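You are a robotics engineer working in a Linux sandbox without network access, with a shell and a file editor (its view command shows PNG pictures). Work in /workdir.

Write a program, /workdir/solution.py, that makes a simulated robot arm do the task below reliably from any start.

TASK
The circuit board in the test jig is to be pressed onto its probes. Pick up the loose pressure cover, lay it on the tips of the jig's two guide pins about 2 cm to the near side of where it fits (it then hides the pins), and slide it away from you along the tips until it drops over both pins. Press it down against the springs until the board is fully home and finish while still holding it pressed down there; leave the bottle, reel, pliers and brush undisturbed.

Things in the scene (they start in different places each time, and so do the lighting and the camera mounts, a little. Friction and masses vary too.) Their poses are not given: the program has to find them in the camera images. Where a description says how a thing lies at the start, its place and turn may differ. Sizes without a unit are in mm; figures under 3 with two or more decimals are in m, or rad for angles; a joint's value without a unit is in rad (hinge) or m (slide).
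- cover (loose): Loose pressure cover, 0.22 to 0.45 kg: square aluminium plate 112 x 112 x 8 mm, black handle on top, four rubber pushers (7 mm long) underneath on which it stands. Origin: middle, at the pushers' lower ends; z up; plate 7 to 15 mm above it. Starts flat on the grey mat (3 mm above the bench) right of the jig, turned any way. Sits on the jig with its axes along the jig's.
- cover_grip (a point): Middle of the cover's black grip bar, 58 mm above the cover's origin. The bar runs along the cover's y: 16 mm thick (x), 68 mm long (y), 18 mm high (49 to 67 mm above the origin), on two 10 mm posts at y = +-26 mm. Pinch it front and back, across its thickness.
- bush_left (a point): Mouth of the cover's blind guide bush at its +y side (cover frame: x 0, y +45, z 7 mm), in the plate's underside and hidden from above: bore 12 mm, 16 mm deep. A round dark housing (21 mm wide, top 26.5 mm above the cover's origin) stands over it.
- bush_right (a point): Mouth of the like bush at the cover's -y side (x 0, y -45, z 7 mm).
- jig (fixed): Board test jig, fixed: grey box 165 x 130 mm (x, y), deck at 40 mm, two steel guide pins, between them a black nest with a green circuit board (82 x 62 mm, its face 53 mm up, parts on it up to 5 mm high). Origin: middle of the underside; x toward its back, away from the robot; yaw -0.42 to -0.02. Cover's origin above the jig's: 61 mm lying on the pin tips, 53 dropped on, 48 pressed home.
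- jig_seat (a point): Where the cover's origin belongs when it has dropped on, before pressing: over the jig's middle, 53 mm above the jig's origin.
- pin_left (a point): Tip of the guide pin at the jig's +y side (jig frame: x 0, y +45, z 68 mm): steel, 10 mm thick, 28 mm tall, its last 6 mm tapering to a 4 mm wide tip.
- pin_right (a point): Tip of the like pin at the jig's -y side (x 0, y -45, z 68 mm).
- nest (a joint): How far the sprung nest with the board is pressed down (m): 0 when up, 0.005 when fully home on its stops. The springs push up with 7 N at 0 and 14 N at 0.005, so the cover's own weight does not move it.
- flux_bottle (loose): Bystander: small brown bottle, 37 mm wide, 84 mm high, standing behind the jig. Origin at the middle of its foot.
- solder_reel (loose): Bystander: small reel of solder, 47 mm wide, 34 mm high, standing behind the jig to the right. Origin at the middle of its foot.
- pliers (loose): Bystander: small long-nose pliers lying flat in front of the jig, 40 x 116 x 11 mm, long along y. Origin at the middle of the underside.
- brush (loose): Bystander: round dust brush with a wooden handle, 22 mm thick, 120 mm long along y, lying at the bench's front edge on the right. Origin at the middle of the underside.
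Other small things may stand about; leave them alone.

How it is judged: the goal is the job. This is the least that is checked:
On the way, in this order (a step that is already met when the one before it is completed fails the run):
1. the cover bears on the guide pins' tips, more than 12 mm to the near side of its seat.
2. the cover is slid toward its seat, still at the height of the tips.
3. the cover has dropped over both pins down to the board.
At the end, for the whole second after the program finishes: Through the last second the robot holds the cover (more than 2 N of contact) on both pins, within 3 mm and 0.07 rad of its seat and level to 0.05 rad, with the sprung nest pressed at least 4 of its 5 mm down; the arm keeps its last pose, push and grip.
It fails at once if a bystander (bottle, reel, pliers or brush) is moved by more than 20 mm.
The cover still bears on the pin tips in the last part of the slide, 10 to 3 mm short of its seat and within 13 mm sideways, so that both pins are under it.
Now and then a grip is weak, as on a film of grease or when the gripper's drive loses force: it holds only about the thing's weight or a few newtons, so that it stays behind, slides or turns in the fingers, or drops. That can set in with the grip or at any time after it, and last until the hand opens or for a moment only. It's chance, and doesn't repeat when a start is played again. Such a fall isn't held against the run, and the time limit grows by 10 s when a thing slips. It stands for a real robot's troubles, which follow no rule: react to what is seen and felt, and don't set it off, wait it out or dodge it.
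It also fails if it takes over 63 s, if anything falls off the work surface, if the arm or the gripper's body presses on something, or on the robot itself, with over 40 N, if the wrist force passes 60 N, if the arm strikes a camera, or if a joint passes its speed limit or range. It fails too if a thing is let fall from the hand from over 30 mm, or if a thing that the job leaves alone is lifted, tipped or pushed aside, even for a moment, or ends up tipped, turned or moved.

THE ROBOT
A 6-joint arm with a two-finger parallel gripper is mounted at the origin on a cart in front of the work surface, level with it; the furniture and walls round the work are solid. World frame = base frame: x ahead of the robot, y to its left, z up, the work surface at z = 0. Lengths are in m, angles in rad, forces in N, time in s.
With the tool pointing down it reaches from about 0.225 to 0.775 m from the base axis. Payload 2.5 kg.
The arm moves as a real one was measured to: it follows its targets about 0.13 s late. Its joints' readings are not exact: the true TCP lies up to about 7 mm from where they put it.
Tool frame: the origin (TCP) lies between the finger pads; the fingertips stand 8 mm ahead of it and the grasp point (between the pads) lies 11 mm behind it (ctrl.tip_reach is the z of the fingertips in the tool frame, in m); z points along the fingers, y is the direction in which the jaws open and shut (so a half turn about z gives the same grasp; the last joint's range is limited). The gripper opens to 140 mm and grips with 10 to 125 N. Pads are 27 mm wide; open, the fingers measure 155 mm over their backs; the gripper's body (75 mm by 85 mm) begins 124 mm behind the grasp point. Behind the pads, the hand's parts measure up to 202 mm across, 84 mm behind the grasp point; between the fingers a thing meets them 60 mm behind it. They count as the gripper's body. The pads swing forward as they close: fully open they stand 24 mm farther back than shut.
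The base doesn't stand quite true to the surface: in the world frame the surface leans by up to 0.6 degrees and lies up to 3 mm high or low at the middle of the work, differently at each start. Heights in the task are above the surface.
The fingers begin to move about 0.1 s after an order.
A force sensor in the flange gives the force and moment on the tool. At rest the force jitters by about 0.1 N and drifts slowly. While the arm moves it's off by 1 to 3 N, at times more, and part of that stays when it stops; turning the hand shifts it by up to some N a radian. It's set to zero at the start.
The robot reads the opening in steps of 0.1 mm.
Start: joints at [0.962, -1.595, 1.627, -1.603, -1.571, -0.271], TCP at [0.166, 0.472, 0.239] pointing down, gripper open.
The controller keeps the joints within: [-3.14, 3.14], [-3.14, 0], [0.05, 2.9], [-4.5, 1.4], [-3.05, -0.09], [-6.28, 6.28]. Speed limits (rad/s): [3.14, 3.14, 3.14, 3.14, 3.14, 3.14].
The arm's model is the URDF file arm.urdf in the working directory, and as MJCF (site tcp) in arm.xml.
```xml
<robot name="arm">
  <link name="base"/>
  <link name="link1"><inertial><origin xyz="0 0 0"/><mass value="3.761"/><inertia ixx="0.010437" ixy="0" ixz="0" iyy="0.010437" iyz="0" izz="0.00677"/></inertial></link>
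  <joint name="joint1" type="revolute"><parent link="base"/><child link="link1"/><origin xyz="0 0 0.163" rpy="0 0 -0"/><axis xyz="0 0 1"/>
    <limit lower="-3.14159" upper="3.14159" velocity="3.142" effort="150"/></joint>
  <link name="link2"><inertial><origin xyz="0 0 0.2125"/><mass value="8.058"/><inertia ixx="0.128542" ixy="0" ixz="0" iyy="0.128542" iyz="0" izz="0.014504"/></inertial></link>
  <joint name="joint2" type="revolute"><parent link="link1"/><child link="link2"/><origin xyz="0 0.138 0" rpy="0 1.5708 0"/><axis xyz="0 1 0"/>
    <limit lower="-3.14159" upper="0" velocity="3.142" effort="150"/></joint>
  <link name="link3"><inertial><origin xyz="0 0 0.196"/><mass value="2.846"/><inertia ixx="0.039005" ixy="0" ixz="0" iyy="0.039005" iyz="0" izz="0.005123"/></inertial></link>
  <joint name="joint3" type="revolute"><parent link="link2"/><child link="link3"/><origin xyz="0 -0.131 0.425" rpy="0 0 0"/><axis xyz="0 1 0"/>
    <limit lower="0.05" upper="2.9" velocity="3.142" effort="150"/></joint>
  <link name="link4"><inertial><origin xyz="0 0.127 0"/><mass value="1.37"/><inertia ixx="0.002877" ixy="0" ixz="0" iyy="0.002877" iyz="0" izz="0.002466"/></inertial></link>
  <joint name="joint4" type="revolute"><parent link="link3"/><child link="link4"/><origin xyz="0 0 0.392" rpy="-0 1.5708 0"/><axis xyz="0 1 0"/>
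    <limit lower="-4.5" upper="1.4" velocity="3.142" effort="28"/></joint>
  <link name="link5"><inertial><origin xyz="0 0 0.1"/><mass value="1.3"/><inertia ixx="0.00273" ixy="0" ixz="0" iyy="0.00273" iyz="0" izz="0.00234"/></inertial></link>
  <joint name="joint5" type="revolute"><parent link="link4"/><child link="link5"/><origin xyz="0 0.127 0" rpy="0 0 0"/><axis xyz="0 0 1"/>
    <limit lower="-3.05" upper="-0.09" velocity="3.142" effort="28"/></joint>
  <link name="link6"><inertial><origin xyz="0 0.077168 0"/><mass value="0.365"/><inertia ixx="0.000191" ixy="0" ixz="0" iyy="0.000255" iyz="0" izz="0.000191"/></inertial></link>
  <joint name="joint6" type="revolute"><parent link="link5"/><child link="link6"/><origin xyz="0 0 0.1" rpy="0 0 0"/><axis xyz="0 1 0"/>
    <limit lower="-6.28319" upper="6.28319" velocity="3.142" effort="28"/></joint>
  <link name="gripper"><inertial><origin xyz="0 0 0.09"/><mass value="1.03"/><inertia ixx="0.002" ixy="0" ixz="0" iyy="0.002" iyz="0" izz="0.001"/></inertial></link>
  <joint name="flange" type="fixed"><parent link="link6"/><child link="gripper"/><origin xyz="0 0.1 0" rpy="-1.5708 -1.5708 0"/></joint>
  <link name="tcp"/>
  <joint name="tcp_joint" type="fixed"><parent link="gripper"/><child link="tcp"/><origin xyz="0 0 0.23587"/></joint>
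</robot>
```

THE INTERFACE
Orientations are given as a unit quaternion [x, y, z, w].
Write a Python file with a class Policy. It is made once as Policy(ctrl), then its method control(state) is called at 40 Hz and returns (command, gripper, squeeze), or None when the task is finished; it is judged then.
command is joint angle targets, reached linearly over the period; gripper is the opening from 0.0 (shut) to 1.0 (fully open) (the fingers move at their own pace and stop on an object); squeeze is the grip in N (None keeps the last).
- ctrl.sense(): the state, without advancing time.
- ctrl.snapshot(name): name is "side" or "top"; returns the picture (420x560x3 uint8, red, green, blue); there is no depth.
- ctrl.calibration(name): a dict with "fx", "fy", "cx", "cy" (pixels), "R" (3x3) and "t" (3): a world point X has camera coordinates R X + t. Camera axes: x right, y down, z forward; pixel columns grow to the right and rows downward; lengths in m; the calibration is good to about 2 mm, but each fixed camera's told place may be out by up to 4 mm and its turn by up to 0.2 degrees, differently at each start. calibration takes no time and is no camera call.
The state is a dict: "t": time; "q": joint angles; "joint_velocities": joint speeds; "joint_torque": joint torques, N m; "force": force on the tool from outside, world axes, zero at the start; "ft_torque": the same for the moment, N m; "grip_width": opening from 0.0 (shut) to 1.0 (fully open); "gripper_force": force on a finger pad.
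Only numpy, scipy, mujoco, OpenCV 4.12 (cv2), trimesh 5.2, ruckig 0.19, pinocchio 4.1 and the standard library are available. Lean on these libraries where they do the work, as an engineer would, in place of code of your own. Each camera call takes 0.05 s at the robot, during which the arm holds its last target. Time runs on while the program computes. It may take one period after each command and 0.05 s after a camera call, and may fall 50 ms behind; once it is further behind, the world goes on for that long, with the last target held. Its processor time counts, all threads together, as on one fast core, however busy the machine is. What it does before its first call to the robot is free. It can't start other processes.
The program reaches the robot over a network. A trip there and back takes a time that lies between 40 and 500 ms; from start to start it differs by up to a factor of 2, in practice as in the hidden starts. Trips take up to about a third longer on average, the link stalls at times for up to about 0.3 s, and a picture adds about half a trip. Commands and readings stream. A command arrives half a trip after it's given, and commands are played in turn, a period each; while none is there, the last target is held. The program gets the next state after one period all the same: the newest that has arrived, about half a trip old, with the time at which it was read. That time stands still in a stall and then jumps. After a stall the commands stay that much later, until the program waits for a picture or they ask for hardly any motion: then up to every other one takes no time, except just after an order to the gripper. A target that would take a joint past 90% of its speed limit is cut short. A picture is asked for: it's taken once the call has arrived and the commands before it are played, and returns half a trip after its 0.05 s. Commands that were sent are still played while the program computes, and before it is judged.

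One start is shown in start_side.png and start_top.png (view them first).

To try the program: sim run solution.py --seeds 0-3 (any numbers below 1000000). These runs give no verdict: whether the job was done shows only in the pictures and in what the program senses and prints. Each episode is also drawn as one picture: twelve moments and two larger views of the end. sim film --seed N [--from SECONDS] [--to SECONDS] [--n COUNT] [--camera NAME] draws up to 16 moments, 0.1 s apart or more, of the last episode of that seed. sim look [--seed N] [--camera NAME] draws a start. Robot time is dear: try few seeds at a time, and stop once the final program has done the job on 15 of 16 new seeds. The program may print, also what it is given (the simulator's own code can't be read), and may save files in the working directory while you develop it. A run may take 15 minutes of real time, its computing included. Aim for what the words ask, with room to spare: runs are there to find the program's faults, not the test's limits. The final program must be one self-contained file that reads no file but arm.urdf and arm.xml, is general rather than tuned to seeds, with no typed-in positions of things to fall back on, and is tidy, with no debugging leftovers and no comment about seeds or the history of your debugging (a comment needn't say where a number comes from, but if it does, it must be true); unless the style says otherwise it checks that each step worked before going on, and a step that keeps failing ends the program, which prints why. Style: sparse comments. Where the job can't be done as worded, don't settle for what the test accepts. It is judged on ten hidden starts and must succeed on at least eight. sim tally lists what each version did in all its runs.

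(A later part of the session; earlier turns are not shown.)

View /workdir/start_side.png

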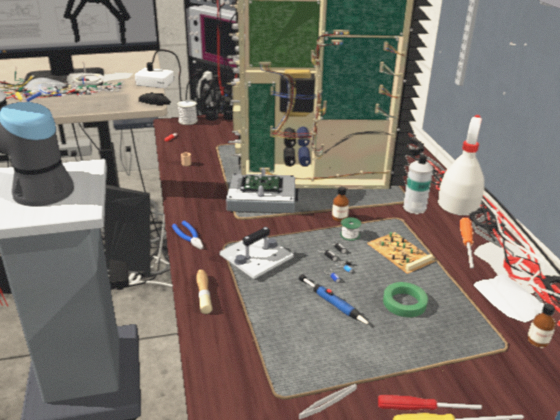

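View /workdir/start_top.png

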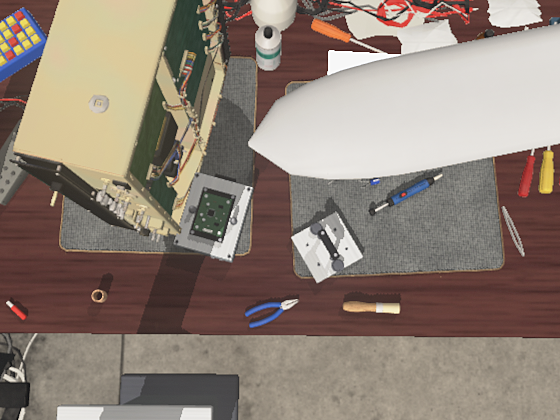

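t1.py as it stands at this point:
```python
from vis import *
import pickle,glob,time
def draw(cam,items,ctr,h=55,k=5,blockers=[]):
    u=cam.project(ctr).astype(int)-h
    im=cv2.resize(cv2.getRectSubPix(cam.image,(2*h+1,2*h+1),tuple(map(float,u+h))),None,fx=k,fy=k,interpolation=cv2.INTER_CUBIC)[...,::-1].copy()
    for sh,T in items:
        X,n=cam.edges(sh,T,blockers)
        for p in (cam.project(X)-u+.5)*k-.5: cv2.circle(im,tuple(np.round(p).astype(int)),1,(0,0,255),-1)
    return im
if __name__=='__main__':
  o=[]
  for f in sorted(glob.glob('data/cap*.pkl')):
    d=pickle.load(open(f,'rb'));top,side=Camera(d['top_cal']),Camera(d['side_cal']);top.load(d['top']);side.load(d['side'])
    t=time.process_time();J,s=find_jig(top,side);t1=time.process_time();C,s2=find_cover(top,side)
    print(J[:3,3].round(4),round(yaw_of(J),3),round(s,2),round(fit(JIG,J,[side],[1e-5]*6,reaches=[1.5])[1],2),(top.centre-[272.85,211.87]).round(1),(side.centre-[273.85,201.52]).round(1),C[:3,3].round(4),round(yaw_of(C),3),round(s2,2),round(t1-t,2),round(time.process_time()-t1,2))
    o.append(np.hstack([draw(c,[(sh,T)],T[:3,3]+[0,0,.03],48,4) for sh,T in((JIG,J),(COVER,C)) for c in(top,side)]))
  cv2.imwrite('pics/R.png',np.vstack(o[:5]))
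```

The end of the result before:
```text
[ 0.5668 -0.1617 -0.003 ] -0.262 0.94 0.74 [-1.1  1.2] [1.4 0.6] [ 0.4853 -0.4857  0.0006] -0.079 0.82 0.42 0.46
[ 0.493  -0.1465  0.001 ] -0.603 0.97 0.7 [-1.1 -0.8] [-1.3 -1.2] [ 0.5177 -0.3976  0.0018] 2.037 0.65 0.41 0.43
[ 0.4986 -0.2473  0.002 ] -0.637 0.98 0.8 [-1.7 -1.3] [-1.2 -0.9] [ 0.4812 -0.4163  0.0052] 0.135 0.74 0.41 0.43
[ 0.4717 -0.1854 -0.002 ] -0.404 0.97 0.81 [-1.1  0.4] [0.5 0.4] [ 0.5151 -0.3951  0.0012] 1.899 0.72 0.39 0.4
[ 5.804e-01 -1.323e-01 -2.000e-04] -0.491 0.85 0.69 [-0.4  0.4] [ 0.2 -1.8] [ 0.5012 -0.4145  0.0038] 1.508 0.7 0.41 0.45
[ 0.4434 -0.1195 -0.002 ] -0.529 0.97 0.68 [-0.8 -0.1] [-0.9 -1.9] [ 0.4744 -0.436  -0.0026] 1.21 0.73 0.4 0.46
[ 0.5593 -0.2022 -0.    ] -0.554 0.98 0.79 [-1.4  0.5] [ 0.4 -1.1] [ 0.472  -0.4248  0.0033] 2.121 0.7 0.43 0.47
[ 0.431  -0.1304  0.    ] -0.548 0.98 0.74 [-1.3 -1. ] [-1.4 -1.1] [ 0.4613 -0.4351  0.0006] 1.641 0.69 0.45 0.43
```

```bash
cd /workdir; cat vis.py arm_part.py exp1.py > e1.py; sim run e1.py --seeds 0,6; ls data
```

```text
seed 0: ran (38.28 s, 0.1 s of it while the program computed)
  peaks (forces smoothed over 0.04 s; joint_speed as a share of its limit): {'wrist_N': 1.99, 'joint_speed': 0.48}
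  printed:
    [ 0.49861685 -0.24725051  0.00199023] -0.6369927213647187 0.98052543 [ 0.48118949 -0.41628262  0.00520862] 0.1346240037885443 0.74130744
    [-0.89951308 -1.87952566  1.95110476 -1.64238091 -1.57079947 -2.60492975]
    [-0.89951477 -1.87952692  1.95110651 -1.64238514 -1.57079317  0.53666123]
seed 6: ran (35.38 s, 0.15 s of it while the program computed)
  peaks (forces smoothed over 0.04 s; joint_speed as a share of its limit): {'wrist_N': 8.43, 'joint_speed': 0.48}
  printed:
    [ 5.80409996e-01 -1.32334256e-01 -2.35571328e-04] -0.49078785739997755 0.8458044 [ 0.50124268 -0.4145448   0.00382942] -1.6334714616420298 0.70200115
    [-0.89951458 -1.87952578  1.95110457 -1.64237974 -1.57079387 -0.83683577]
    [-0.89951458 -1.87952578  1.95110457 -1.64237974 -1.57079387 -0.83683577]
seed 0 drawn, picture: /workdir/pics/film_12_0.png
seed 6 drawn, picture: /workdir/pics/film_12_6.png
2 run
cap0_86440114.pkl
cap1_87424217.pkl
cap2_86054288.pkl
cap3_84340545.pkl
cap4_79429181.pkl
cap5_83675662.pkl
cap6_88139647.pkl
cap7_77083046.pkl
e1_0.2793.pkl
e1_0.3105.pkl
```

```bash
cd /workdir; python -c "import matplotlib; print(matplotlib.__version__)"; cat vis.py arm_part.py > lib.py; cat > t2.py <<'E'
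from lib import *
from t1 import draw
import pickle,glob,sys
arm=Arm();o=[]
for f in sorted(glob.glob('data/e1*.pkl')):
    d=pickle.load(open(f,'rb'));print(f)
    last=None
    for i,(tag,q,st) in enumerate(d['log']):
        if tag in('go',):continue
        if i%(4 if tag in('close','sq','hold') else 12)==0: print(tag,round(st['t'],2),(arm.fk(q)[:3,3]*1e3).round(2),(arm.fk(st['q'])[:3,3]*1e3).round(2),st['force'].round(1),st['ft_torque'].round(2),round(st['grip_width']*140,1),round(st['gripper_force'],1))
    cams=[]
    for n in('top','side'):
        c=Camera.__new__(Camera);c.__dict__.update(d[n]);cams.append(c)
    for k in(0,1):
        row=[]
        for p in [d['pics'][i] for i in (2,4,5,6,8)]:
            cams[k].load(p[1+k]);row.append(draw(cams[k],[],arm.fk(p[0])[:3,3],60,3))
        o.append(np.hstack(row))
cv2.imwrite('pics/R.png',np.vstack(o))
E
python t2.py
```

View /workdir/pics/R.png

View /workdir/pics/film_12_6.png

```text
data/e1_0.2793.pkl
down 5.45 [ 481.19 -416.28  103.64] [ 481.19 -416.29  119.21] [-0.1 -9.9  0.1] [-0.37  0.   -0.09] 62.9 0.0
down 5.75 [ 481.19 -416.28   73.64] [ 481.28 -416.4   107.81] [  0.5 -10.2   0.8] [-0.36 -0.02 -0.09] 62.9 0.0
down 6.07 [ 481.19 -416.28   49.77] [ 481.22 -416.32   76.74] [ 0.5 -9.4  0.4] [-0.36 -0.02 -0.09] 62.9 0.0
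down 6.36 [ 481.19 -416.28   49.21] [ 481.1  -416.18   51.95] [  0.5 -10.3  -0.4] [-0.39 -0.03 -0.1 ] 62.9 0.0
down 6.64 [ 481.19 -416.28   49.21] [ 481.18 -416.26   49.22] [  0.2 -10.2   0.5] [-0.38 -0.01 -0.09] 62.9 0.0
close 7.39 [ 481.19 -416.28   49.21] [ 481.19 -416.28   49.2 ] [  0.1 -10.    0.4] [-0.37 -0.   -0.09] 62.9 0.0
close 7.49 [ 481.19 -416.28   49.21] [ 481.19 -416.28   49.2 ] [ 0.1 -9.9  0.3] [-0.37 -0.01 -0.09] 62.9 0.0
close 7.6 [ 481.19 -416.28   49.21] [ 481.19 -416.29   49.21] [  0.1 -10.1   0.4] [-0.38 -0.01 -0.09] 62.1 0.0
close 7.7 [ 481.19 -416.28   49.21] [ 481.18 -416.28   49.21] [  0.1 -10.1   0.3] [-0.38 -0.   -0.09] 38.6 0.0
close 7.78 [ 481.19 -416.28   49.21] [ 481.18 -416.28   49.2 ] [ 0.2 -9.9  0.3] [-0.38 -0.01 -0.09] 19.8 0.0
close 7.89 [ 481.19 -416.28   49.21] [ 481.27 -416.3    49.31] [  0.4 -10.    1.4] [-0.27 -0.08 -0.06] 15.2 23.9
close 8.0 [ 481.19 -416.28   49.21] [ 481.28 -416.31   49.32] [ 0.4 -9.9  1.2] [-0.32 -0.13 -0.07] 15.2 23.9
close 8.1 [ 481.19 -416.28   49.21] [ 481.26 -416.29   49.28] [ 0.9 -9.9  0.8] [-0.38 -0.2  -0.06] 15.6 15.6
close 8.18 [ 481.19 -416.28   49.21] [ 481.28 -416.3    49.27] [  0.7 -10.    0.8] [-0.36 -0.18 -0.06] 15.6 13.3
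close 8.28 [ 481.19 -416.28   49.21] [ 481.27 -416.3    49.28] [  0.5 -10.1   0.7] [-0.36 -0.19 -0.06] 15.6 13.1
close 8.4 [ 481.19 -416.28   49.21] [ 481.28 -416.29   49.26] [  0.6 -10.3   0.7] [-0.36 -0.18 -0.06] 15.6 13.1
close 8.49 [ 481.19 -416.28   49.21] [ 481.28 -416.29   49.27] [  0.8 -10.2   0.6] [-0.36 -0.18 -0.06] 15.6 13.1
close 8.59 [ 481.19 -416.28   49.21] [ 481.27 -416.29   49.26] [  0.5 -10.    0.8] [-0.37 -0.18 -0.06] 15.6 13.1
close 8.7 [ 481.19 -416.28   49.21] [ 481.26 -416.3    49.26] [  0.7 -10.    0.7] [-0.37 -0.18 -0.06] 15.6 13.1
close 8.78 [ 481.19 -416.28   49.21] [ 481.27 -416.29   49.27] [  0.6 -10.    0.7] [-0.36 -0.18 -0.06] 15.6 13.1
sq 8.9 [ 481.19 -416.28   49.21] [ 481.27 -416.29   49.26] [  0.4 -10.1   0.7] [-0.37 -0.18 -0.07] 15.6 13.1
sq 9.0 [ 481.19 -416.28   49.21] [ 481.27 -416.3    49.27] [  0.5 -10.1   0.7] [-0.36 -0.18 -0.06] 15.6 13.1
sq 9.08 [ 481.19 -416.28   49.21] [ 481.27 -416.29   49.26] [  0.4 -10.1   0.8] [-0.36 -0.17 -0.07] 15.6 13.1
sq 9.2 [ 481.19 -416.28   49.21] [ 481.27 -416.3    49.27] [  0.5 -10.1   0.7] [-0.36 -0.18 -0.07] 15.6 13.1
sq 9.3 [ 481.19 -416.28   49.21] [ 481.27 -416.3    49.27] [  0.6 -10.2   0.8] [-0.36 -0.18 -0.06] 15.6 13.1
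sq 9.41 [ 481.19 -416.28   49.21] [ 481.27 -416.3    49.27] [  0.5 -10.    0.8] [-0.37 -0.18 -0.07] 15.6 13.1
lift 10.32 [ 481.19 -416.28   57.48] [ 481.27 -416.3    49.28] [  0.4 -10.    1.1] [-0.36 -0.19 -0.07] 15.6 13.1
lift 10.62 [ 481.19 -416.28   87.27] [ 481.19 -416.11   55.24] [  1.3 -10.4  -1.4] [-0.35 -0.33 -0.07] 15.6 11.1
lift 10.93 [ 481.19 -416.28  117.26] [ 481.21 -416.25   82.4 ] [  0.4 -10.8  -2.5] [-0.37 -0.09 -0.08] 15.0 12.7
lift 11.22 [ 481.19 -416.28  129.21] [ 481.23 -416.34  112.47] [  0.3 -10.   -0.5] [-0.38  0.   -0.1 ] 0.0 0.0
lift 11.53 [ 481.19 -416.28  129.21] [ 481.26 -416.36  128.83] [  0.2 -10.1  -0.8] [-0.37  0.01 -0.09] 0.0 0.0
lift 11.82 [ 481.19 -416.28  129.21] [ 481.18 -416.29  129.2 ] [  0.6 -10.1  -0.9] [-0.37 -0.01 -0.1 ] 0.0 0.0
carry 12.76 [ 475.36 -410.42  128.96] [ 481.19 -416.29  129.21] [  0.5 -10.   -0.5] [-0.37 -0.   -0.09] 0.0 0.0
carry 13.08 [ 453.65 -388.58  128.04] [ 476.75 -411.88  128.94] [  1.5 -10.4   0.5] [-0.43 -0.07 -0.09] 0.0 0.0
carry 13.39 [ 431.5 -366.3  127.1] [ 455.93 -390.91  128.18] [ -0.4 -10.8  -0. ] [-0.4   0.04 -0.09] 0.0 0.0
carry 13.68 [ 410.05 -344.72  126.19] [ 434.41 -369.26  127.29] [ -1.4 -10.4  -0. ] [-0.39  0.07 -0.1 ] 0.0 0.0
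carry 13.97 [ 405.22 -339.86  125.99] [ 413.34 -348.02  126.41] [-4.5 -9.9  1.8] [-0.34  0.15 -0.09] 0.0 0.0
carry 14.29 [ 405.22 -339.86  125.99] [ 405.37 -339.99  126.05] [-3.7 -9.7 -0.2] [-0.37  0.14 -0.08] 0.0 0.0
carry 14.59 [ 405.22 -339.86  125.99] [ 405.22 -339.87  125.99] [ -3.6 -10.   -0.4] [-0.38  0.13 -0.09] 0.0 0.0
carry 15.5 [ 414.19 -327.73  125.99] [ 405.22 -339.85  125.99] [ -3.5 -10.5  -0.3] [-0.39  0.13 -0.09] 0.0 0.0
carry 15.8 [ 440.72 -291.88  125.99] [ 411.53 -331.39  125.96] [ -4.4 -10.2  -0.5] [-0.44  0.2  -0.09] 0.0 0.0
carry 16.1 [ 467.48 -255.7   125.99] [ 436.55 -297.69  125.99] [ -3.5 -10.2  -0.2] [-0.37  0.14 -0.09] 0.0 0.0
carry 16.39 [ 482.49 -235.42  125.99] [ 462.55 -262.55  125.99] [ -4.6 -11.   -0.2] [-0.37  0.13 -0.09] 0.0 0.0
carry 16.7 [ 482.54 -235.35  125.99] [ 481.08 -237.33  125.98] [-4.4 -9.3 -0.4] [-0.32  0.12 -0.1 ] 0.0 0.0
carry 17.0 [ 482.54 -235.35  125.99] [ 482.53 -235.37  125.98] [ -3.7 -10.4  -0.3] [-0.38  0.13 -0.09] 0.0 0.0
touch 17.89 [ 482.54 -235.35  122.55] [ 482.53 -235.36  125.99] [ -3.8 -10.1  -0.3] [-0.38  0.13 -0.09] 0.0 0.0
touch 18.23 [ 482.54 -235.35  117.84] [ 482.61 -235.4   123.59] [ -4.3 -10.9  -0.1] [-0.38  0.14 -0.09] 0.0 0.0
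touch 18.53 [ 482.54 -235.35  117.24] [ 482.53 -235.34  117.94] [ -3.5 -10.1   0.9] [-0.38  0.11 -0.08] 0.0 0.0
touch 18.82 [ 482.54 -235.35  116.64] [ 482.54 -235.36  117.33] [-3.9 -9.6  0.3] [-0.36  0.13 -0.08] 0.0 0.0
touch 19.12 [ 482.54 -235.35  116.04] [ 482.54 -235.36  116.72] [ -3.2 -10.    0.5] [-0.38  0.11 -0.07] 0.0 0.0
touch 19.42 [ 482.54 -235.35  115.44] [ 482.54 -235.36  116.12] [ -3.6 -10.1   0.1] [-0.36  0.12 -0.09] 0.0 0.0
touch 19.69 [ 482.54 -235.35  114.84] [ 482.54 -235.36  115.56] [-3.2 -9.7  0.4] [-0.36  0.11 -0.08] 0.0 0.0
touch 20.02 [ 482.54 -235.35  114.24] [ 482.53 -235.35  114.91] [-3.5 -9.4  0.3] [-0.35  0.11 -0.09] 0.0 0.0
touch 20.32 [ 482.54 -235.35  113.64] [ 482.54 -235.36  114.32] [-3.3 -9.4  0.3] [-0.36  0.11 -0.08] 0.0 0.0
touch 20.62 [ 482.54 -235.35  113.04] [ 482.54 -235.35  113.7 ] [-3.1 -9.5 -0. ] [-0.36  0.09 -0.08] 0.0 0.0
touch 20.91 [ 482.54 -235.35  112.44] [ 482.54 -235.35  113.14] [-3.4 -9.6  0. ] [-0.35  0.11 -0.08] 0.0 0.0
touch 21.23 [ 482.54 -235.35  111.84] [ 482.54 -235.36  112.5 ] [-3.2 -9.8  0.4] [-0.36  0.11 -0.08] 0.0 0.0
touch 21.52 [ 482.54 -235.35  111.24] [ 482.54 -235.35  111.91] [-3.7 -9.3  0.5] [-0.34  0.13 -0.08] 0.0 0.0
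touch 21.82 [ 482.54 -235.35  110.64] [ 482.53 -235.35  111.28] [-3.2 -9.2  0.1] [-0.33  0.11 -0.08] 0.0 0.0
touch 22.12 [ 482.54 -235.35  110.04] [ 482.54 -235.36  110.7 ] [-3.7 -9.3  0.3] [-0.34  0.13 -0.08] 0.0 0.0
touch 22.43 [ 482.54 -235.35  109.44] [ 482.54 -235.34  110.2 ] [-3.4 -8.9  0.4] [-0.34  0.11 -0.08] 0.0 0.0
touch 22.73 [ 482.54 -235.35  108.84] [ 482.54 -235.35  109.54] [-3.6 -9.7 -0.4] [-0.36  0.12 -0.08] 0.0 0.0
touch 23.02 [ 482.54 -235.35  108.24] [ 482.55 -235.35  108.9 ] [-3.5 -9.5  0.3] [-0.36  0.12 -0.08] 0.0 0.0
touch 23.33 [ 482.54 -235.35  107.64] [ 482.54 -235.36  108.29] [-3.7 -9.4  0.2] [-0.36  0.12 -0.07] 0.0 0.0
touch 23.62 [ 482.54 -235.35  107.04] [ 482.54 -235.35  107.7 ] [ -3.6 -10.   -0.1] [-0.37  0.13 -0.08] 0.0 0.0
touch 23.91 [ 482.54 -235.35  106.44] [ 482.54 -235.36  107.13] [ -3.6 -10.1   0.1] [-0.37  0.13 -0.09] 0.0 0.0
touch 24.06 [ 482.54 -235.35  105.84] [ 482.54 -235.36  106.85] [ -3.7 -10.   -0.5] [-0.37  0.13 -0.08] 0.0 0.0
touch 24.53 [ 482.54 -235.35  105.24] [ 482.55 -235.36  106.15] [ -3.5 -10.1   0.1] [-0.36  0.12 -0.08] 0.0 0.0
touch 24.82 [ 482.54 -235.35  104.64] [ 482.54 -235.35  105.32] [-3.9 -9.4 -0. ] [-0.36  0.13 -0.09] 0.0 0.0
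touch 25.12 [ 482.54 -235.35  104.04] [ 482.54 -235.36  104.68] [-3.8 -9.8  0. ] [-0.36  0.13 -0.08] 0.0 0.0
touch 25.42 [ 482.54 -235.35  103.44] [ 482.54 -235.36  104.12] [-3.5 -9.5  0.1] [-0.35  0.11 -0.09] 0.0 0.0
touch 25.73 [ 482.54 -235.35  102.84] [ 482.53 -235.36  103.49] [-3.9 -9.8  0.8] [-0.37  0.12 -0.08] 0.0 0.0
touch 26.02 [ 482.54 -235.35  102.24] [ 482.54 -235.36  102.91] [-3.9 -9.6  0.9] [-0.37  0.12 -0.08] 0.0 0.0
touch 26.32 [ 482.54 -235.35  101.64] [ 482.54 -235.36  102.29] [ -4.1 -10.    0.4] [-0.37  0.13 -0.09] 0.0 0.0
touch 26.62 [ 482.54 -235.35  101.04] [ 482.54 -235.36  101.69] [ -4.  -10.6   0.3] [-0.38  0.13 -0.09] 0.0 0.0
touch 26.92 [ 482.54 -235.35  100.44] [ 482.54 -235.36  101.12] [ -4.  -10.4   0.1] [-0.39  0.14 -0.08] 0.0 0.0
touch 27.23 [ 482.54 -235.35   99.84] [ 482.53 -235.34  100.65] [-3.9 -9.9  0. ] [-0.37  0.12 -0.08] 0.0 0.0
touch 27.53 [ 482.54 -235.35   99.24] [ 482.54 -235.35   99.91] [-3.6 -9.8  0.5] [-0.37  0.12 -0.08] 0.0 0.0
touch 27.83 [ 482.54 -235.35   98.64] [ 482.54 -235.36   99.27] [-4.3 -9.6  0. ] [-0.37  0.13 -0.08] 0.0 0.0
touch 28.12 [ 482.54 -235.35   98.04] [ 482.54 -235.36   98.69] [-3.9 -9.4  0.2] [-0.37  0.14 -0.08] 0.0 0.0
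hold 28.23 [ 482.54 -235.35   97.99] [ 482.54 -235.35   98.48] [-4.1 -9.8 -0. ] [-0.36  0.15 -0.09] 0.0 0.0
hold 28.31 [ 482.54 -235.35   97.99] [ 482.53 -235.35   98.33] [-4.2 -9.7  0.2] [-0.35  0.13 -0.09] 0.0 0.0
hold 28.42 [ 482.54 -235.35   97.99] [ 482.54 -235.35   98.12] [-4.2 -9.5  0.6] [-0.36  0.12 -0.08] 0.0 0.0
hold 28.42 [ 482.54 -235.35   97.99] [ 482.54 -235.35   98.12] [-4.2 -9.5  0.6] [-0.36  0.12 -0.08] 0.0 0.0
hold 28.42 [ 482.54 -235.35   97.99] [ 482.54 -235.35   98.12] [-4.2 -9.5  0.6] [-0.36  0.12 -0.08] 0.0 0.0
hold 28.73 [ 482.54 -235.35   97.99] [ 482.54 -235.36   97.99] [-3.8 -9.7  0.3] [-0.36  0.12 -0.08] 0.0 0.0
hold 28.83 [ 482.54 -235.35   97.99] [ 482.54 -235.35   98.  ] [-3.5 -9.5  0.1] [-0.36  0.12 -0.08] 0.0 0.0
hold 28.93 [ 482.54 -235.35   97.99] [ 482.54 -235.35   98.  ] [-3.7 -9.8  0.4] [-0.36  0.12 -0.08] 0.0 0.0
hold 29.02 [ 482.54 -235.35   97.99] [ 482.53 -235.35   97.97] [-3.5 -9.6  0.5] [-0.36  0.12 -0.08] 0.0 0.0
hold 29.12 [ 482.54 -235.35   97.99] [ 482.54 -235.35   97.98] [-3.6 -9.6  0.3] [-0.37  0.12 -0.09] 0.0 0.0
slide 29.92 [ 483.1  -235.77   97.99] [ 482.54 -235.35   97.99] [-3.7 -9.5  0.3] [-0.36  0.12 -0.08] 0.0 0.0
slide 30.15 [ 484.07 -236.48   97.99] [ 482.79 -235.54   97.99] [-3.8 -9.8  0.5] [-0.36  0.12 -0.09] 0.0 0.0
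slide 30.52 [ 485.03 -237.2    97.99] [ 483.55 -236.11   97.99] [-3.4 -9.8  0.1] [-0.36  0.11 -0.08] 0.0 0.0
slide 30.82 [ 486.   -237.91   97.99] [ 484.42 -236.75   97.98] [-3.5 -9.5  0.6] [-0.36  0.11 -0.08] 0.0 0.0
slide 31.11 [ 486.96 -238.63   97.99] [ 485.34 -237.42   97.99] [-3.9 -9.8  0.2] [-0.36  0.12 -0.08] 0.0 0.0
slide 31.42 [ 487.93 -239.34   97.99] [ 486.32 -238.16   97.98] [-3.4 -9.7 -0.1] [-0.36  0.12 -0.09] 0.0 0.0
slide 31.73 [ 488.89 -240.05   97.99] [ 487.32 -238.9    98.  ] [-3.9 -9.7 -0. ] [-0.36  0.13 -0.08] 0.0 0.0
slide 32.02 [ 489.85 -240.77   97.99] [ 488.28 -239.6    97.99] [-3.7 -9.3  0.2] [-0.35  0.12 -0.08] 0.0 0.0
slide 32.32 [ 490.82 -241.48   97.99] [ 489.21 -240.3    97.98] [-3.8 -9.4 -0. ] [-0.35  0.13 -0.08] 0.0 0.0
slide 32.62 [ 491.78 -242.19   97.99] [ 490.21 -241.04   97.99] [-4.2 -9.9 -0.2] [-0.37  0.13 -0.09] 0.0 0.0
slide 32.91 [ 492.75 -242.91   97.99] [ 491.13 -241.7    98.  ] [-4.7 -9.7  0.2] [-0.36  0.16 -0.09] 0.0 0.0
slide 33.23 [ 493.71 -243.62   97.99] [ 492.13 -242.45   97.99] [-3.9 -9.4  0.3] [-0.36  0.14 -0.08] 0.0 0.0
slide 33.52 [ 494.68 -244.34   97.99] [ 493.1  -243.17   97.98] [-4.2 -9.   0. ] [-0.34  0.13 -0.08] 0.0 0.0
slide 33.82 [ 495.64 -245.05   97.99] [ 494.04 -243.87   97.99] [-3.7 -9.3  0. ] [-0.34  0.14 -0.08] 0.0 0.0
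slide 34.13 [ 496.61 -245.76   97.99] [ 495.06 -244.62   97.99] [-4.2 -9.7 -0. ] [-0.35  0.13 -0.09] 0.0 0.0
slide 34.42 [ 497.57 -246.48   97.99] [ 496.   -245.31   97.99] [ -3.6 -10.1  -0.2] [-0.37  0.12 -0.08] 0.0 0.0
slide 34.7 [ 498.54 -247.19   97.99] [ 496.89 -245.98   97.99] [-3.9 -9.3  0.7] [-0.35  0.12 -0.08] 0.0 0.0
slide 35.02 [ 499.5  -247.9    97.99] [ 497.92 -246.74   97.98] [-3.6 -9.3 -0.3] [-0.34  0.13 -0.08] 0.0 0.0
slide 35.33 [ 500.47 -248.62   97.99] [ 498.89 -247.46   97.99] [-4.1 -9.6 -0.1] [-0.35  0.14 -0.09] 0.0 0.0
slide 35.62 [ 501.43 -249.33   97.99] [ 499.85 -248.17   97.98] [ -3.8 -10.    0. ] [-0.36  0.14 -0.09] 0.0 0.0
slide 35.92 [ 501.83 -249.63   97.99] [ 500.82 -248.88   97.98] [-4.7 -9.9  0.1] [-0.37  0.14 -0.09] 0.0 0.0
slide 36.23 [ 501.83 -249.63   97.99] [ 501.72 -249.55   97.99] [-3.5 -9.4  0.4] [-0.36  0.12 -0.08] 0.0 0.0
data/e1_0.3105.pkl
down 5.7 [ 501.24 -414.54  107.22] [ 501.24 -414.54  117.82] [ 0.5 -2.7 -0.1] [-0.12 -0.03  0.09] 62.9 0.0
down 6.0 [ 501.24 -414.54   77.26] [ 501.33 -414.63  112.54] [ 1.1 -2.8  0.3] [-0.1  -0.03  0.1 ] 62.9 0.0
down 6.31 [ 501.24 -414.54   49.96] [ 501.28 -414.59   84.51] [ 1.5 -3.2  0.2] [-0.13 -0.05  0.12] 62.9 0.0
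down 6.61 [ 501.24 -414.54   47.83] [ 501.23 -414.53   56.75] [ 1.8 -3.7 -0.2] [-0.15 -0.04  0.13] 62.9 0.0
down 6.9 [ 501.24 -414.54   47.83] [ 501.21 -414.51   47.92] [ 1.5 -2.9  0.4] [-0.13 -0.05  0.11] 62.9 0.0
close 7.76 [ 501.24 -414.54   47.83] [ 501.24 -414.54   47.83] [ 1.7 -3.1  0.3] [-0.12 -0.04  0.11] 62.9 0.0
close 7.84 [ 501.24 -414.54   47.83] [ 501.24 -414.55   47.83] [ 1.5 -2.7  0.4] [-0.13 -0.04  0.11] 62.9 0.0
close 7.96 [ 501.24 -414.54   47.83] [ 501.24 -414.55   47.82] [ 1.6 -2.8  0.3] [-0.14 -0.04  0.11] 62.9 0.0
close 8.06 [ 501.24 -414.54   47.83] [ 501.24 -414.55   47.82] [ 1.7 -2.8  0.3] [-0.13 -0.03  0.11] 62.1 0.0
close 8.16 [ 501.24 -414.54   47.83] [ 501.25 -414.54   47.83] [ 1.4 -2.6  0.5] [-0.13 -0.04  0.11] 38.6 0.0
close 8.25 [ 501.24 -414.54   47.83] [ 501.24 -414.77   47.9 ] [  1.  -10.2   5.6] [-0.93  0.17  0.1 ] 15.8 4.9
close 8.36 [ 501.24 -414.54   47.83] [ 501.26 -414.66   47.97] [ 1.  -3.   1.1] [-0.2   0.05  0.09] 15.2 25.2
close 8.47 [ 501.24 -414.54   47.83] [ 501.26 -414.67   47.97] [ 1.  -2.9  0.9] [-0.2   0.05  0.1 ] 15.2 25.2
close 8.52 [ 501.24 -414.54   47.83] [ 501.26 -414.66   47.97] [ 1.3 -2.7  1.1] [-0.21  0.05  0.1 ] 15.2 25.2
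close 8.67 [ 501.24 -414.54   47.83] [ 501.26 -414.66   47.96] [ 1.2 -2.9  1.1] [-0.2   0.05  0.09] 15.2 25.2
close 8.76 [ 501.24 -414.54   47.83] [ 501.26 -414.66   47.97] [ 1.2 -2.9  1.3] [-0.21  0.05  0.1 ] 15.2 25.2
close 8.85 [ 501.24 -414.54   47.83] [ 501.26 -414.67   47.98] [ 1.2 -2.8  1.3] [-0.2   0.04  0.09] 15.2 25.2
close 8.96 [ 501.24 -414.54   47.83] [ 501.26 -414.67   47.97] [ 1.3 -3.   1.3] [-0.21  0.05  0.09] 15.2 25.2
close 9.06 [ 501.24 -414.54   47.83] [ 501.26 -414.68   47.97] [ 1.  -3.   1.3] [-0.21  0.04  0.09] 15.2 25.2
close 9.16 [ 501.24 -414.54   47.83] [ 501.26 -414.67   47.97] [ 1.3 -3.   1. ] [-0.21  0.05  0.1 ] 15.2 25.2
sq 9.25 [ 501.24 -414.54   47.83] [ 501.25 -414.66   47.96] [ 1.3 -2.7  1.1] [-0.2   0.05  0.09] 15.2 25.2
sq 9.35 [ 501.24 -414.54   47.83] [ 501.25 -414.67   47.97] [ 1.4 -2.9  1. ] [-0.2   0.05  0.1 ] 15.2 25.2
sq 9.46 [ 501.24 -414.54   47.83] [ 501.29 -414.71   48.04] [-0.2 -2.1  2.5] [0.11 0.34 0.11] 14.2 62.0
sq 9.53 [ 501.24 -414.54   47.83] [ 501.28 -414.7    48.1 ] [ 0.5 -2.7  3.1] [-0.05  0.2   0.1 ] 14.2 62.1
sq 9.65 [ 501.24 -414.54   47.83] [ 501.28 -414.7    48.09] [ 0.5 -2.5  2.7] [-0.06  0.21  0.09] 14.2 62.1
sq 9.75 [ 501.24 -414.54   47.83] [ 501.28 -414.7    48.09] [ 0.4 -2.9  2.5] [-0.06  0.21  0.1 ] 14.2 62.1
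sq 9.81 [ 501.24 -414.54   47.83] [ 501.29 -414.69   48.1 ] [ 0.7 -2.6  2.9] [-0.05  0.2   0.09] 14.2 62.1
lift 10.87 [ 501.24 -414.54   52.07] [ 501.28 -414.68   48.09] [ 0.6 -2.5  3. ] [-0.06  0.21  0.1 ] 14.2 62.1
lift 11.14 [ 501.24 -414.54   80.9 ] [ 501.06 -414.35   48.5 ] [ 1.8 -3.1 -4.6] [-0.11 -0.05  0.12] 14.2 61.4
lift 11.47 [ 501.24 -414.54  110.9 ] [ 501.08 -414.34   72.39] [ 0.9 -2.9 -3.1] [-0.13 -0.05  0.11] 14.2 61.4
lift 11.75 [ 501.24 -414.54  127.83] [ 501.11 -414.38  100.68] [ 2.  -3.4 -3.8] [-0.13 -0.07  0.12] 14.2 61.4
lift 12.03 [ 501.24 -414.54  127.83] [ 501.22 -414.5   124.72] [ 1.1 -2.8 -3.2] [-0.13 -0.06  0.11] 14.2 61.4
lift 12.22 [ 501.24 -414.54  127.83] [ 501.11 -414.38  127.29] [ 1.1 -3.6 -4.2] [-0.14 -0.05  0.12] 14.2 61.4
carry 13.43 [ 501.25 -409.61  127.72] [ 501.09 -414.35  127.39] [ 1. -4. -4.] [-0.15 -0.05  0.13] 14.2 61.4
carry 13.73 [ 501.3  -377.03  126.97] [ 501.02 -411.89  127.24] [ 2.1 -4.5 -4.6] [-0.28 -0.06  0.14] 14.2 61.4
carry 14.03 [ 501.35 -342.19  126.17] [ 501.15 -385.2   126.72] [ 1.1 -3.1 -4.6] [-0.14 -0.04  0.09] 14.2 61.4
carry 14.32 [ 501.4  -307.34  125.37] [ 501.23 -350.44  125.98] [ 1.2 -1.3 -3.9] [-0.09 -0.06  0.09] 14.2 61.4
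carry 14.59 [ 501.45 -272.49  124.57] [ 501.25 -321.32  125.31] [ 1.5 -1.4 -3.4] [-0.09 -0.03  0.05] 14.2 61.4
carry 14.92 [ 501.49 -241.04  123.84] [ 501.34 -290.99  124.75] [ 0.5 -0.5 -4. ] [ 0.07 -0.03  0.04] 14.2 61.4
carry 15.24 [ 501.5  -237.56  123.76] [ 501.3  -268.05  124.07] [ 0.5 -0.2 -3.8] [-0.07 -0.03  0.02] 14.2 61.4
carry 15.52 [ 501.5  -237.56  123.76] [ 501.35 -241.41  123.54] [-0.3 -0.6 -2.9] [ 0.08 -0.01 -0.02] 14.2 61.4
carry 15.84 [ 501.5  -237.55  123.76] [ 501.3  -237.42  123.41] [ 0.5  0.3 -4. ] [-0.02 -0.03  0.02] 14.2 61.4
carry 16.88 [ 511.97 -217.98  123.76] [ 501.31 -237.39  123.4 ] [ 0.4  0.3 -4. ] [-0.03 -0.02  0.01] 14.2 61.4
carry 17.05 [ 533.17 -178.31  123.76] [ 502.79 -234.64  123.4 ] [-0.4 -1.7 -3.8] [-0.23  0.07  0.02] 14.2 61.4
carry 17.48 [ 554.3  -138.76  123.76] [ 519.21 -204.    123.39] [-0.1 -0.9 -5.1] [-0.16  0.08 -0.01] 14.2 61.4
carry 17.77 [ 562.77 -122.91  123.76] [ 539.66 -165.81  123.4 ] [ 0.5 -0.9 -3.5] [-0.04 -0.01 -0.01] 14.2 61.4
carry 18.09 [ 562.77 -122.91  123.76] [ 559.51 -128.52  123.4 ] [ 0.7  0.7 -4.3] [ 0.16 -0.11  0.01] 14.2 61.4
carry 18.39 [ 562.77 -122.91  123.76] [ 562.5  -122.84  123.38] [-0.2 -0.4 -3. ] [-0.06 -0.03 -0.01] 14.2 61.4
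touch 19.41 [ 562.77 -122.91  118.24] [ 562.54 -122.79  123.4 ] [-0.3 -0.3 -2.7] [-0.06 -0.02 -0.01] 14.2 61.4
touch 19.68 [ 562.77 -122.91  115.51] [ 562.63 -122.83  121.74] [ 0.4 -0.2 -2.4] [-0.06 -0.04  0.  ] 14.2 61.4
touch 20.01 [ 562.77 -122.91  114.91] [ 562.52 -122.79  115.35] [-0.   0.1 -3. ] [-0.04 -0.03  0.01] 14.2 61.4
touch 20.15 [ 562.77 -122.91  114.31] [ 562.53 -122.78  114.99] [ 0.1  0.8 -2.9] [-0.03 -0.04  0.01] 14.2 61.4
touch 20.61 [ 562.77 -122.91  113.71] [ 562.54 -122.8   114.22] [-0.6 -0.2 -2.9] [-0.06 -0.02 -0.01] 14.2 61.4
touch 20.9 [ 562.77 -122.91  113.11] [ 562.54 -122.78  113.51] [ 0.  -0.2 -3.3] [-0.05 -0.03 -0.  ] 14.2 61.4
touch 21.21 [ 562.77 -122.91  112.51] [ 562.53 -122.79  112.87] [-0.1 -0.4 -3.8] [-0.04 -0.02 -0.  ] 14.2 61.4
touch 21.51 [ 562.77 -122.91  111.91] [ 562.53 -122.79  112.26] [ 0.1 -0.2 -3.1] [-0.06 -0.01 -0.01] 14.2 61.4
touch 21.8 [ 562.77 -122.91  111.31] [ 562.53 -122.79  111.69] [ 0.2 -0.3 -3.2] [-0.06 -0.02 -0.01] 14.2 61.4
touch 22.11 [ 562.77 -122.91  110.71] [ 562.53 -122.8   111.06] [-0.3  0.3 -3.6] [-0.04 -0.02  0.  ] 14.2 61.4
touch 22.38 [ 562.77 -122.91  110.11] [ 562.54 -122.79  110.54] [-0.3 -0.2 -3.2] [-0.04 -0.02 -0.01] 14.2 61.4
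touch 22.69 [ 562.77 -122.91  109.51] [ 562.53 -122.79  109.91] [-0.2  0.5 -4. ] [-0.02  0.   -0.01] 14.2 61.4
touch 23.01 [ 562.77 -122.91  108.91] [ 562.53 -122.79  109.27] [-0.5  0.3 -3.6] [-0.03 -0.01 -0.01] 14.2 61.4
touch 23.27 [ 562.77 -122.91  108.31] [ 562.54 -122.8   108.73] [-0.4 -0.1 -3.2] [-0.06 -0.   -0.02] 14.2 61.4
touch 23.6 [ 562.77 -122.91  107.71] [ 562.53 -122.79  108.09] [-0.4 -0.5 -3. ] [-0.06 -0.   -0.01] 14.2 61.4
touch 23.9 [ 562.77 -122.91  107.11] [ 562.53 -122.78  107.48] [-0.1 -0.6 -3.6] [-0.05 -0.01 -0.01] 14.2 61.4
touch 24.2 [ 562.77 -122.91  106.51] [ 562.53 -122.8   106.88] [ 0.2 -0.5 -3.5] [-0.06 -0.02 -0.01] 14.2 61.4
touch 24.49 [ 562.77 -122.91  105.91] [ 562.53 -122.79  106.3 ] [ 0.2 -1.  -3.5] [-0.06 -0.02 -0.01] 14.2 61.4
touch 24.8 [ 562.77 -122.91  105.31] [ 562.65 -122.84  105.91] [-0.7 -0.6 -0.1] [-0.    0.13 -0.01] 14.2 61.7
hold 24.98 [ 562.77 -122.91  104.96] [ 562.77 -122.9   105.76] [-0.9 -0.5  3. ] [ 0.05  0.27 -0.01] 14.2 62.1
hold 25.12 [ 562.77 -122.91  104.96] [ 562.88 -122.94  105.7 ] [-1.2  0.1  5.2] [ 0.09  0.37 -0.01] 14.2 62.3
hold 25.19 [ 562.77 -122.91  104.96] [ 562.92 -122.97  105.65] [-1.3  0.1  6.6] [ 0.11  0.42 -0.01] 14.2 62.4
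hold 25.31 [ 562.77 -122.91  104.96] [ 563.01 -123.    105.58] [-1.8  0.3  8.2] [ 0.15  0.5  -0.01] 14.2 62.6
hold 25.42 [ 562.77 -122.91  104.96] [ 563.02 -123.02  105.57] [-2.   0.5  8.5] [ 0.17  0.53 -0.01] 14.2 62.7
hold 25.5 [ 562.77 -122.91  104.96] [ 563.02 -123.01  105.56] [-2.1  0.6  8.6] [ 0.17  0.54 -0.01] 14.2 62.7
hold 25.62 [ 562.77 -122.91  104.96] [ 563.02 -123.01  105.56] [-1.9  0.4  8.7] [ 0.17  0.53 -0.  ] 14.2 62.7
hold 25.72 [ 562.77 -122.91  104.96] [ 563.02 -123.01  105.56] [-1.7  0.6  8.4] [ 0.17  0.53 -0.  ] 14.2 62.7
hold 25.81 [ 562.77 -122.91  104.96] [ 563.02 -123.01  105.55] [-2.1  0.7  8.2] [ 0.16  0.54 -0.01] 14.2 62.7
hold 25.87 [ 562.77 -122.91  104.96] [ 563.02 -123.01  105.56] [-2.   0.6  8.4] [ 0.16  0.53 -0.01] 14.2 62.7
slide 26.01 [ 562.86 -122.95  104.96] [ 563.02 -123.01  105.55] [-2.   0.9  8.4] [ 0.16  0.54 -0.01] 14.2 62.7
slide 27.08 [ 563.92 -123.52  104.96] [ 563.04 -123.02  105.57] [-2.   0.7  8.5] [ 0.17  0.54 -0.01] 14.2 62.7
slide 27.38 [ 564.98 -124.09  104.96] [ 563.92 -123.49  105.56] [-1.9  0.6  8.2] [ 0.17  0.51 -0.01] 14.2 62.7
slide 27.68 [ 566.03 -124.65  104.96] [ 565.01 -124.07  105.57] [-1.8  0.7  8. ] [ 0.2   0.53 -0.  ] 14.2 62.7
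slide 27.98 [ 567.09 -125.22  104.96] [ 565.98 -124.57  105.58] [-2.5  0.6  8.2] [ 0.23  0.55 -0.01] 14.2 62.7
slide 28.28 [ 568.15 -125.78  104.96] [ 567.04 -125.14  105.57] [-2.2  1.   7.9] [ 0.26  0.57 -0.01] 14.2 62.7
slide 28.54 [ 569.21 -126.35  104.96] [ 567.95 -125.62  105.59] [-2.2  0.9  7.5] [ 0.28  0.58 -0.  ] 14.2 62.7
slide 28.88 [ 570.27 -126.91  104.96] [ 569.15 -126.26  105.58] [-2.4  0.4  7.7] [ 0.27  0.61 -0.02] 14.2 62.7
slide 29.18 [ 571.33 -127.48  104.96] [ 570.22 -126.84  105.6 ] [-2.4  0.2  7.6] [ 0.27  0.62 -0.03] 14.2 62.7
slide 29.48 [ 572.38 -128.05  104.96] [ 571.27 -127.39  105.61] [-2.4  0.7  8.1] [ 0.3   0.64 -0.02] 14.2 62.7
slide 29.79 [ 573.44 -128.61  104.96] [ 572.35 -127.97  105.6 ] [-2.1  1.   8.4] [ 0.29  0.65 -0.02] 14.2 62.8
slide 30.08 [ 574.5  -129.18  104.96] [ 573.38 -128.52  105.61] [-2.1  1.4  8.3] [ 0.31  0.67 -0.01] 14.2 62.8
slide 30.38 [ 575.56 -129.74  104.96] [ 574.43 -129.09  105.61] [-2.6  0.4  8.3] [ 0.29  0.68 -0.03] 14.2 62.7
slide 30.68 [ 576.62 -130.31  104.96] [ 575.42 -129.63  105.54] [-2.2  1.   7.2] [ 0.28  0.62 -0.03] 14.2 62.6
slide 30.98 [ 577.68 -130.87  104.96] [ 576.41 -130.15  105.3 ] [-1.5  1.1  4.3] [ 0.19  0.41 -0.02] 14.2 62.3
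slide 31.28 [ 578.73 -131.44  104.96] [ 577.15 -130.61  104.8 ] [ 0.1 -0.3 -2.1] [-0.23 -0.34 -0.01] 14.2 61.5
slide 31.58 [ 579.79 -132.    104.96] [ 577.96 -131.04  104.57] [-1.2 -0.2 -3.9] [-0.03  0.01 -0.04] 14.2 61.4
slide 31.88 [ 580.85 -132.57  104.96] [ 579.03 -131.61  104.58] [-1.1  0.2 -3.9] [-0.01  0.02 -0.04] 14.2 61.4
slide 32.18 [ 581.91 -133.14  104.96] [ 580.09 -132.18  104.59] [-1.   0.2 -3.6] [-0.02  0.01 -0.03] 14.2 61.4
slide 32.48 [ 582.97 -133.7   104.96] [ 581.11 -132.72  104.57] [-0.6  0.3 -3.5] [-0.03  0.01 -0.02] 14.2 61.4
slide 32.76 [ 583.94 -134.22  104.96] [ 582.12 -133.25  104.57] [-0.8  0.2 -3.4] [-0.04 -0.   -0.02] 14.2 61.4
slide 33.08 [ 583.94 -134.22  104.96] [ 583.26 -133.88  104.57] [-0.  -0.1 -3.6] [-0.02 -0.01 -0.01] 14.2 61.4
Traceback (most recent call last):
  File "<string>", line 1, in <module>
    import matplotlib; print(matplotlib.__version__)
    ^^^^^^^^^^^^^^^^^
ModuleNotFoundError: No module named 'matplotlib'
```

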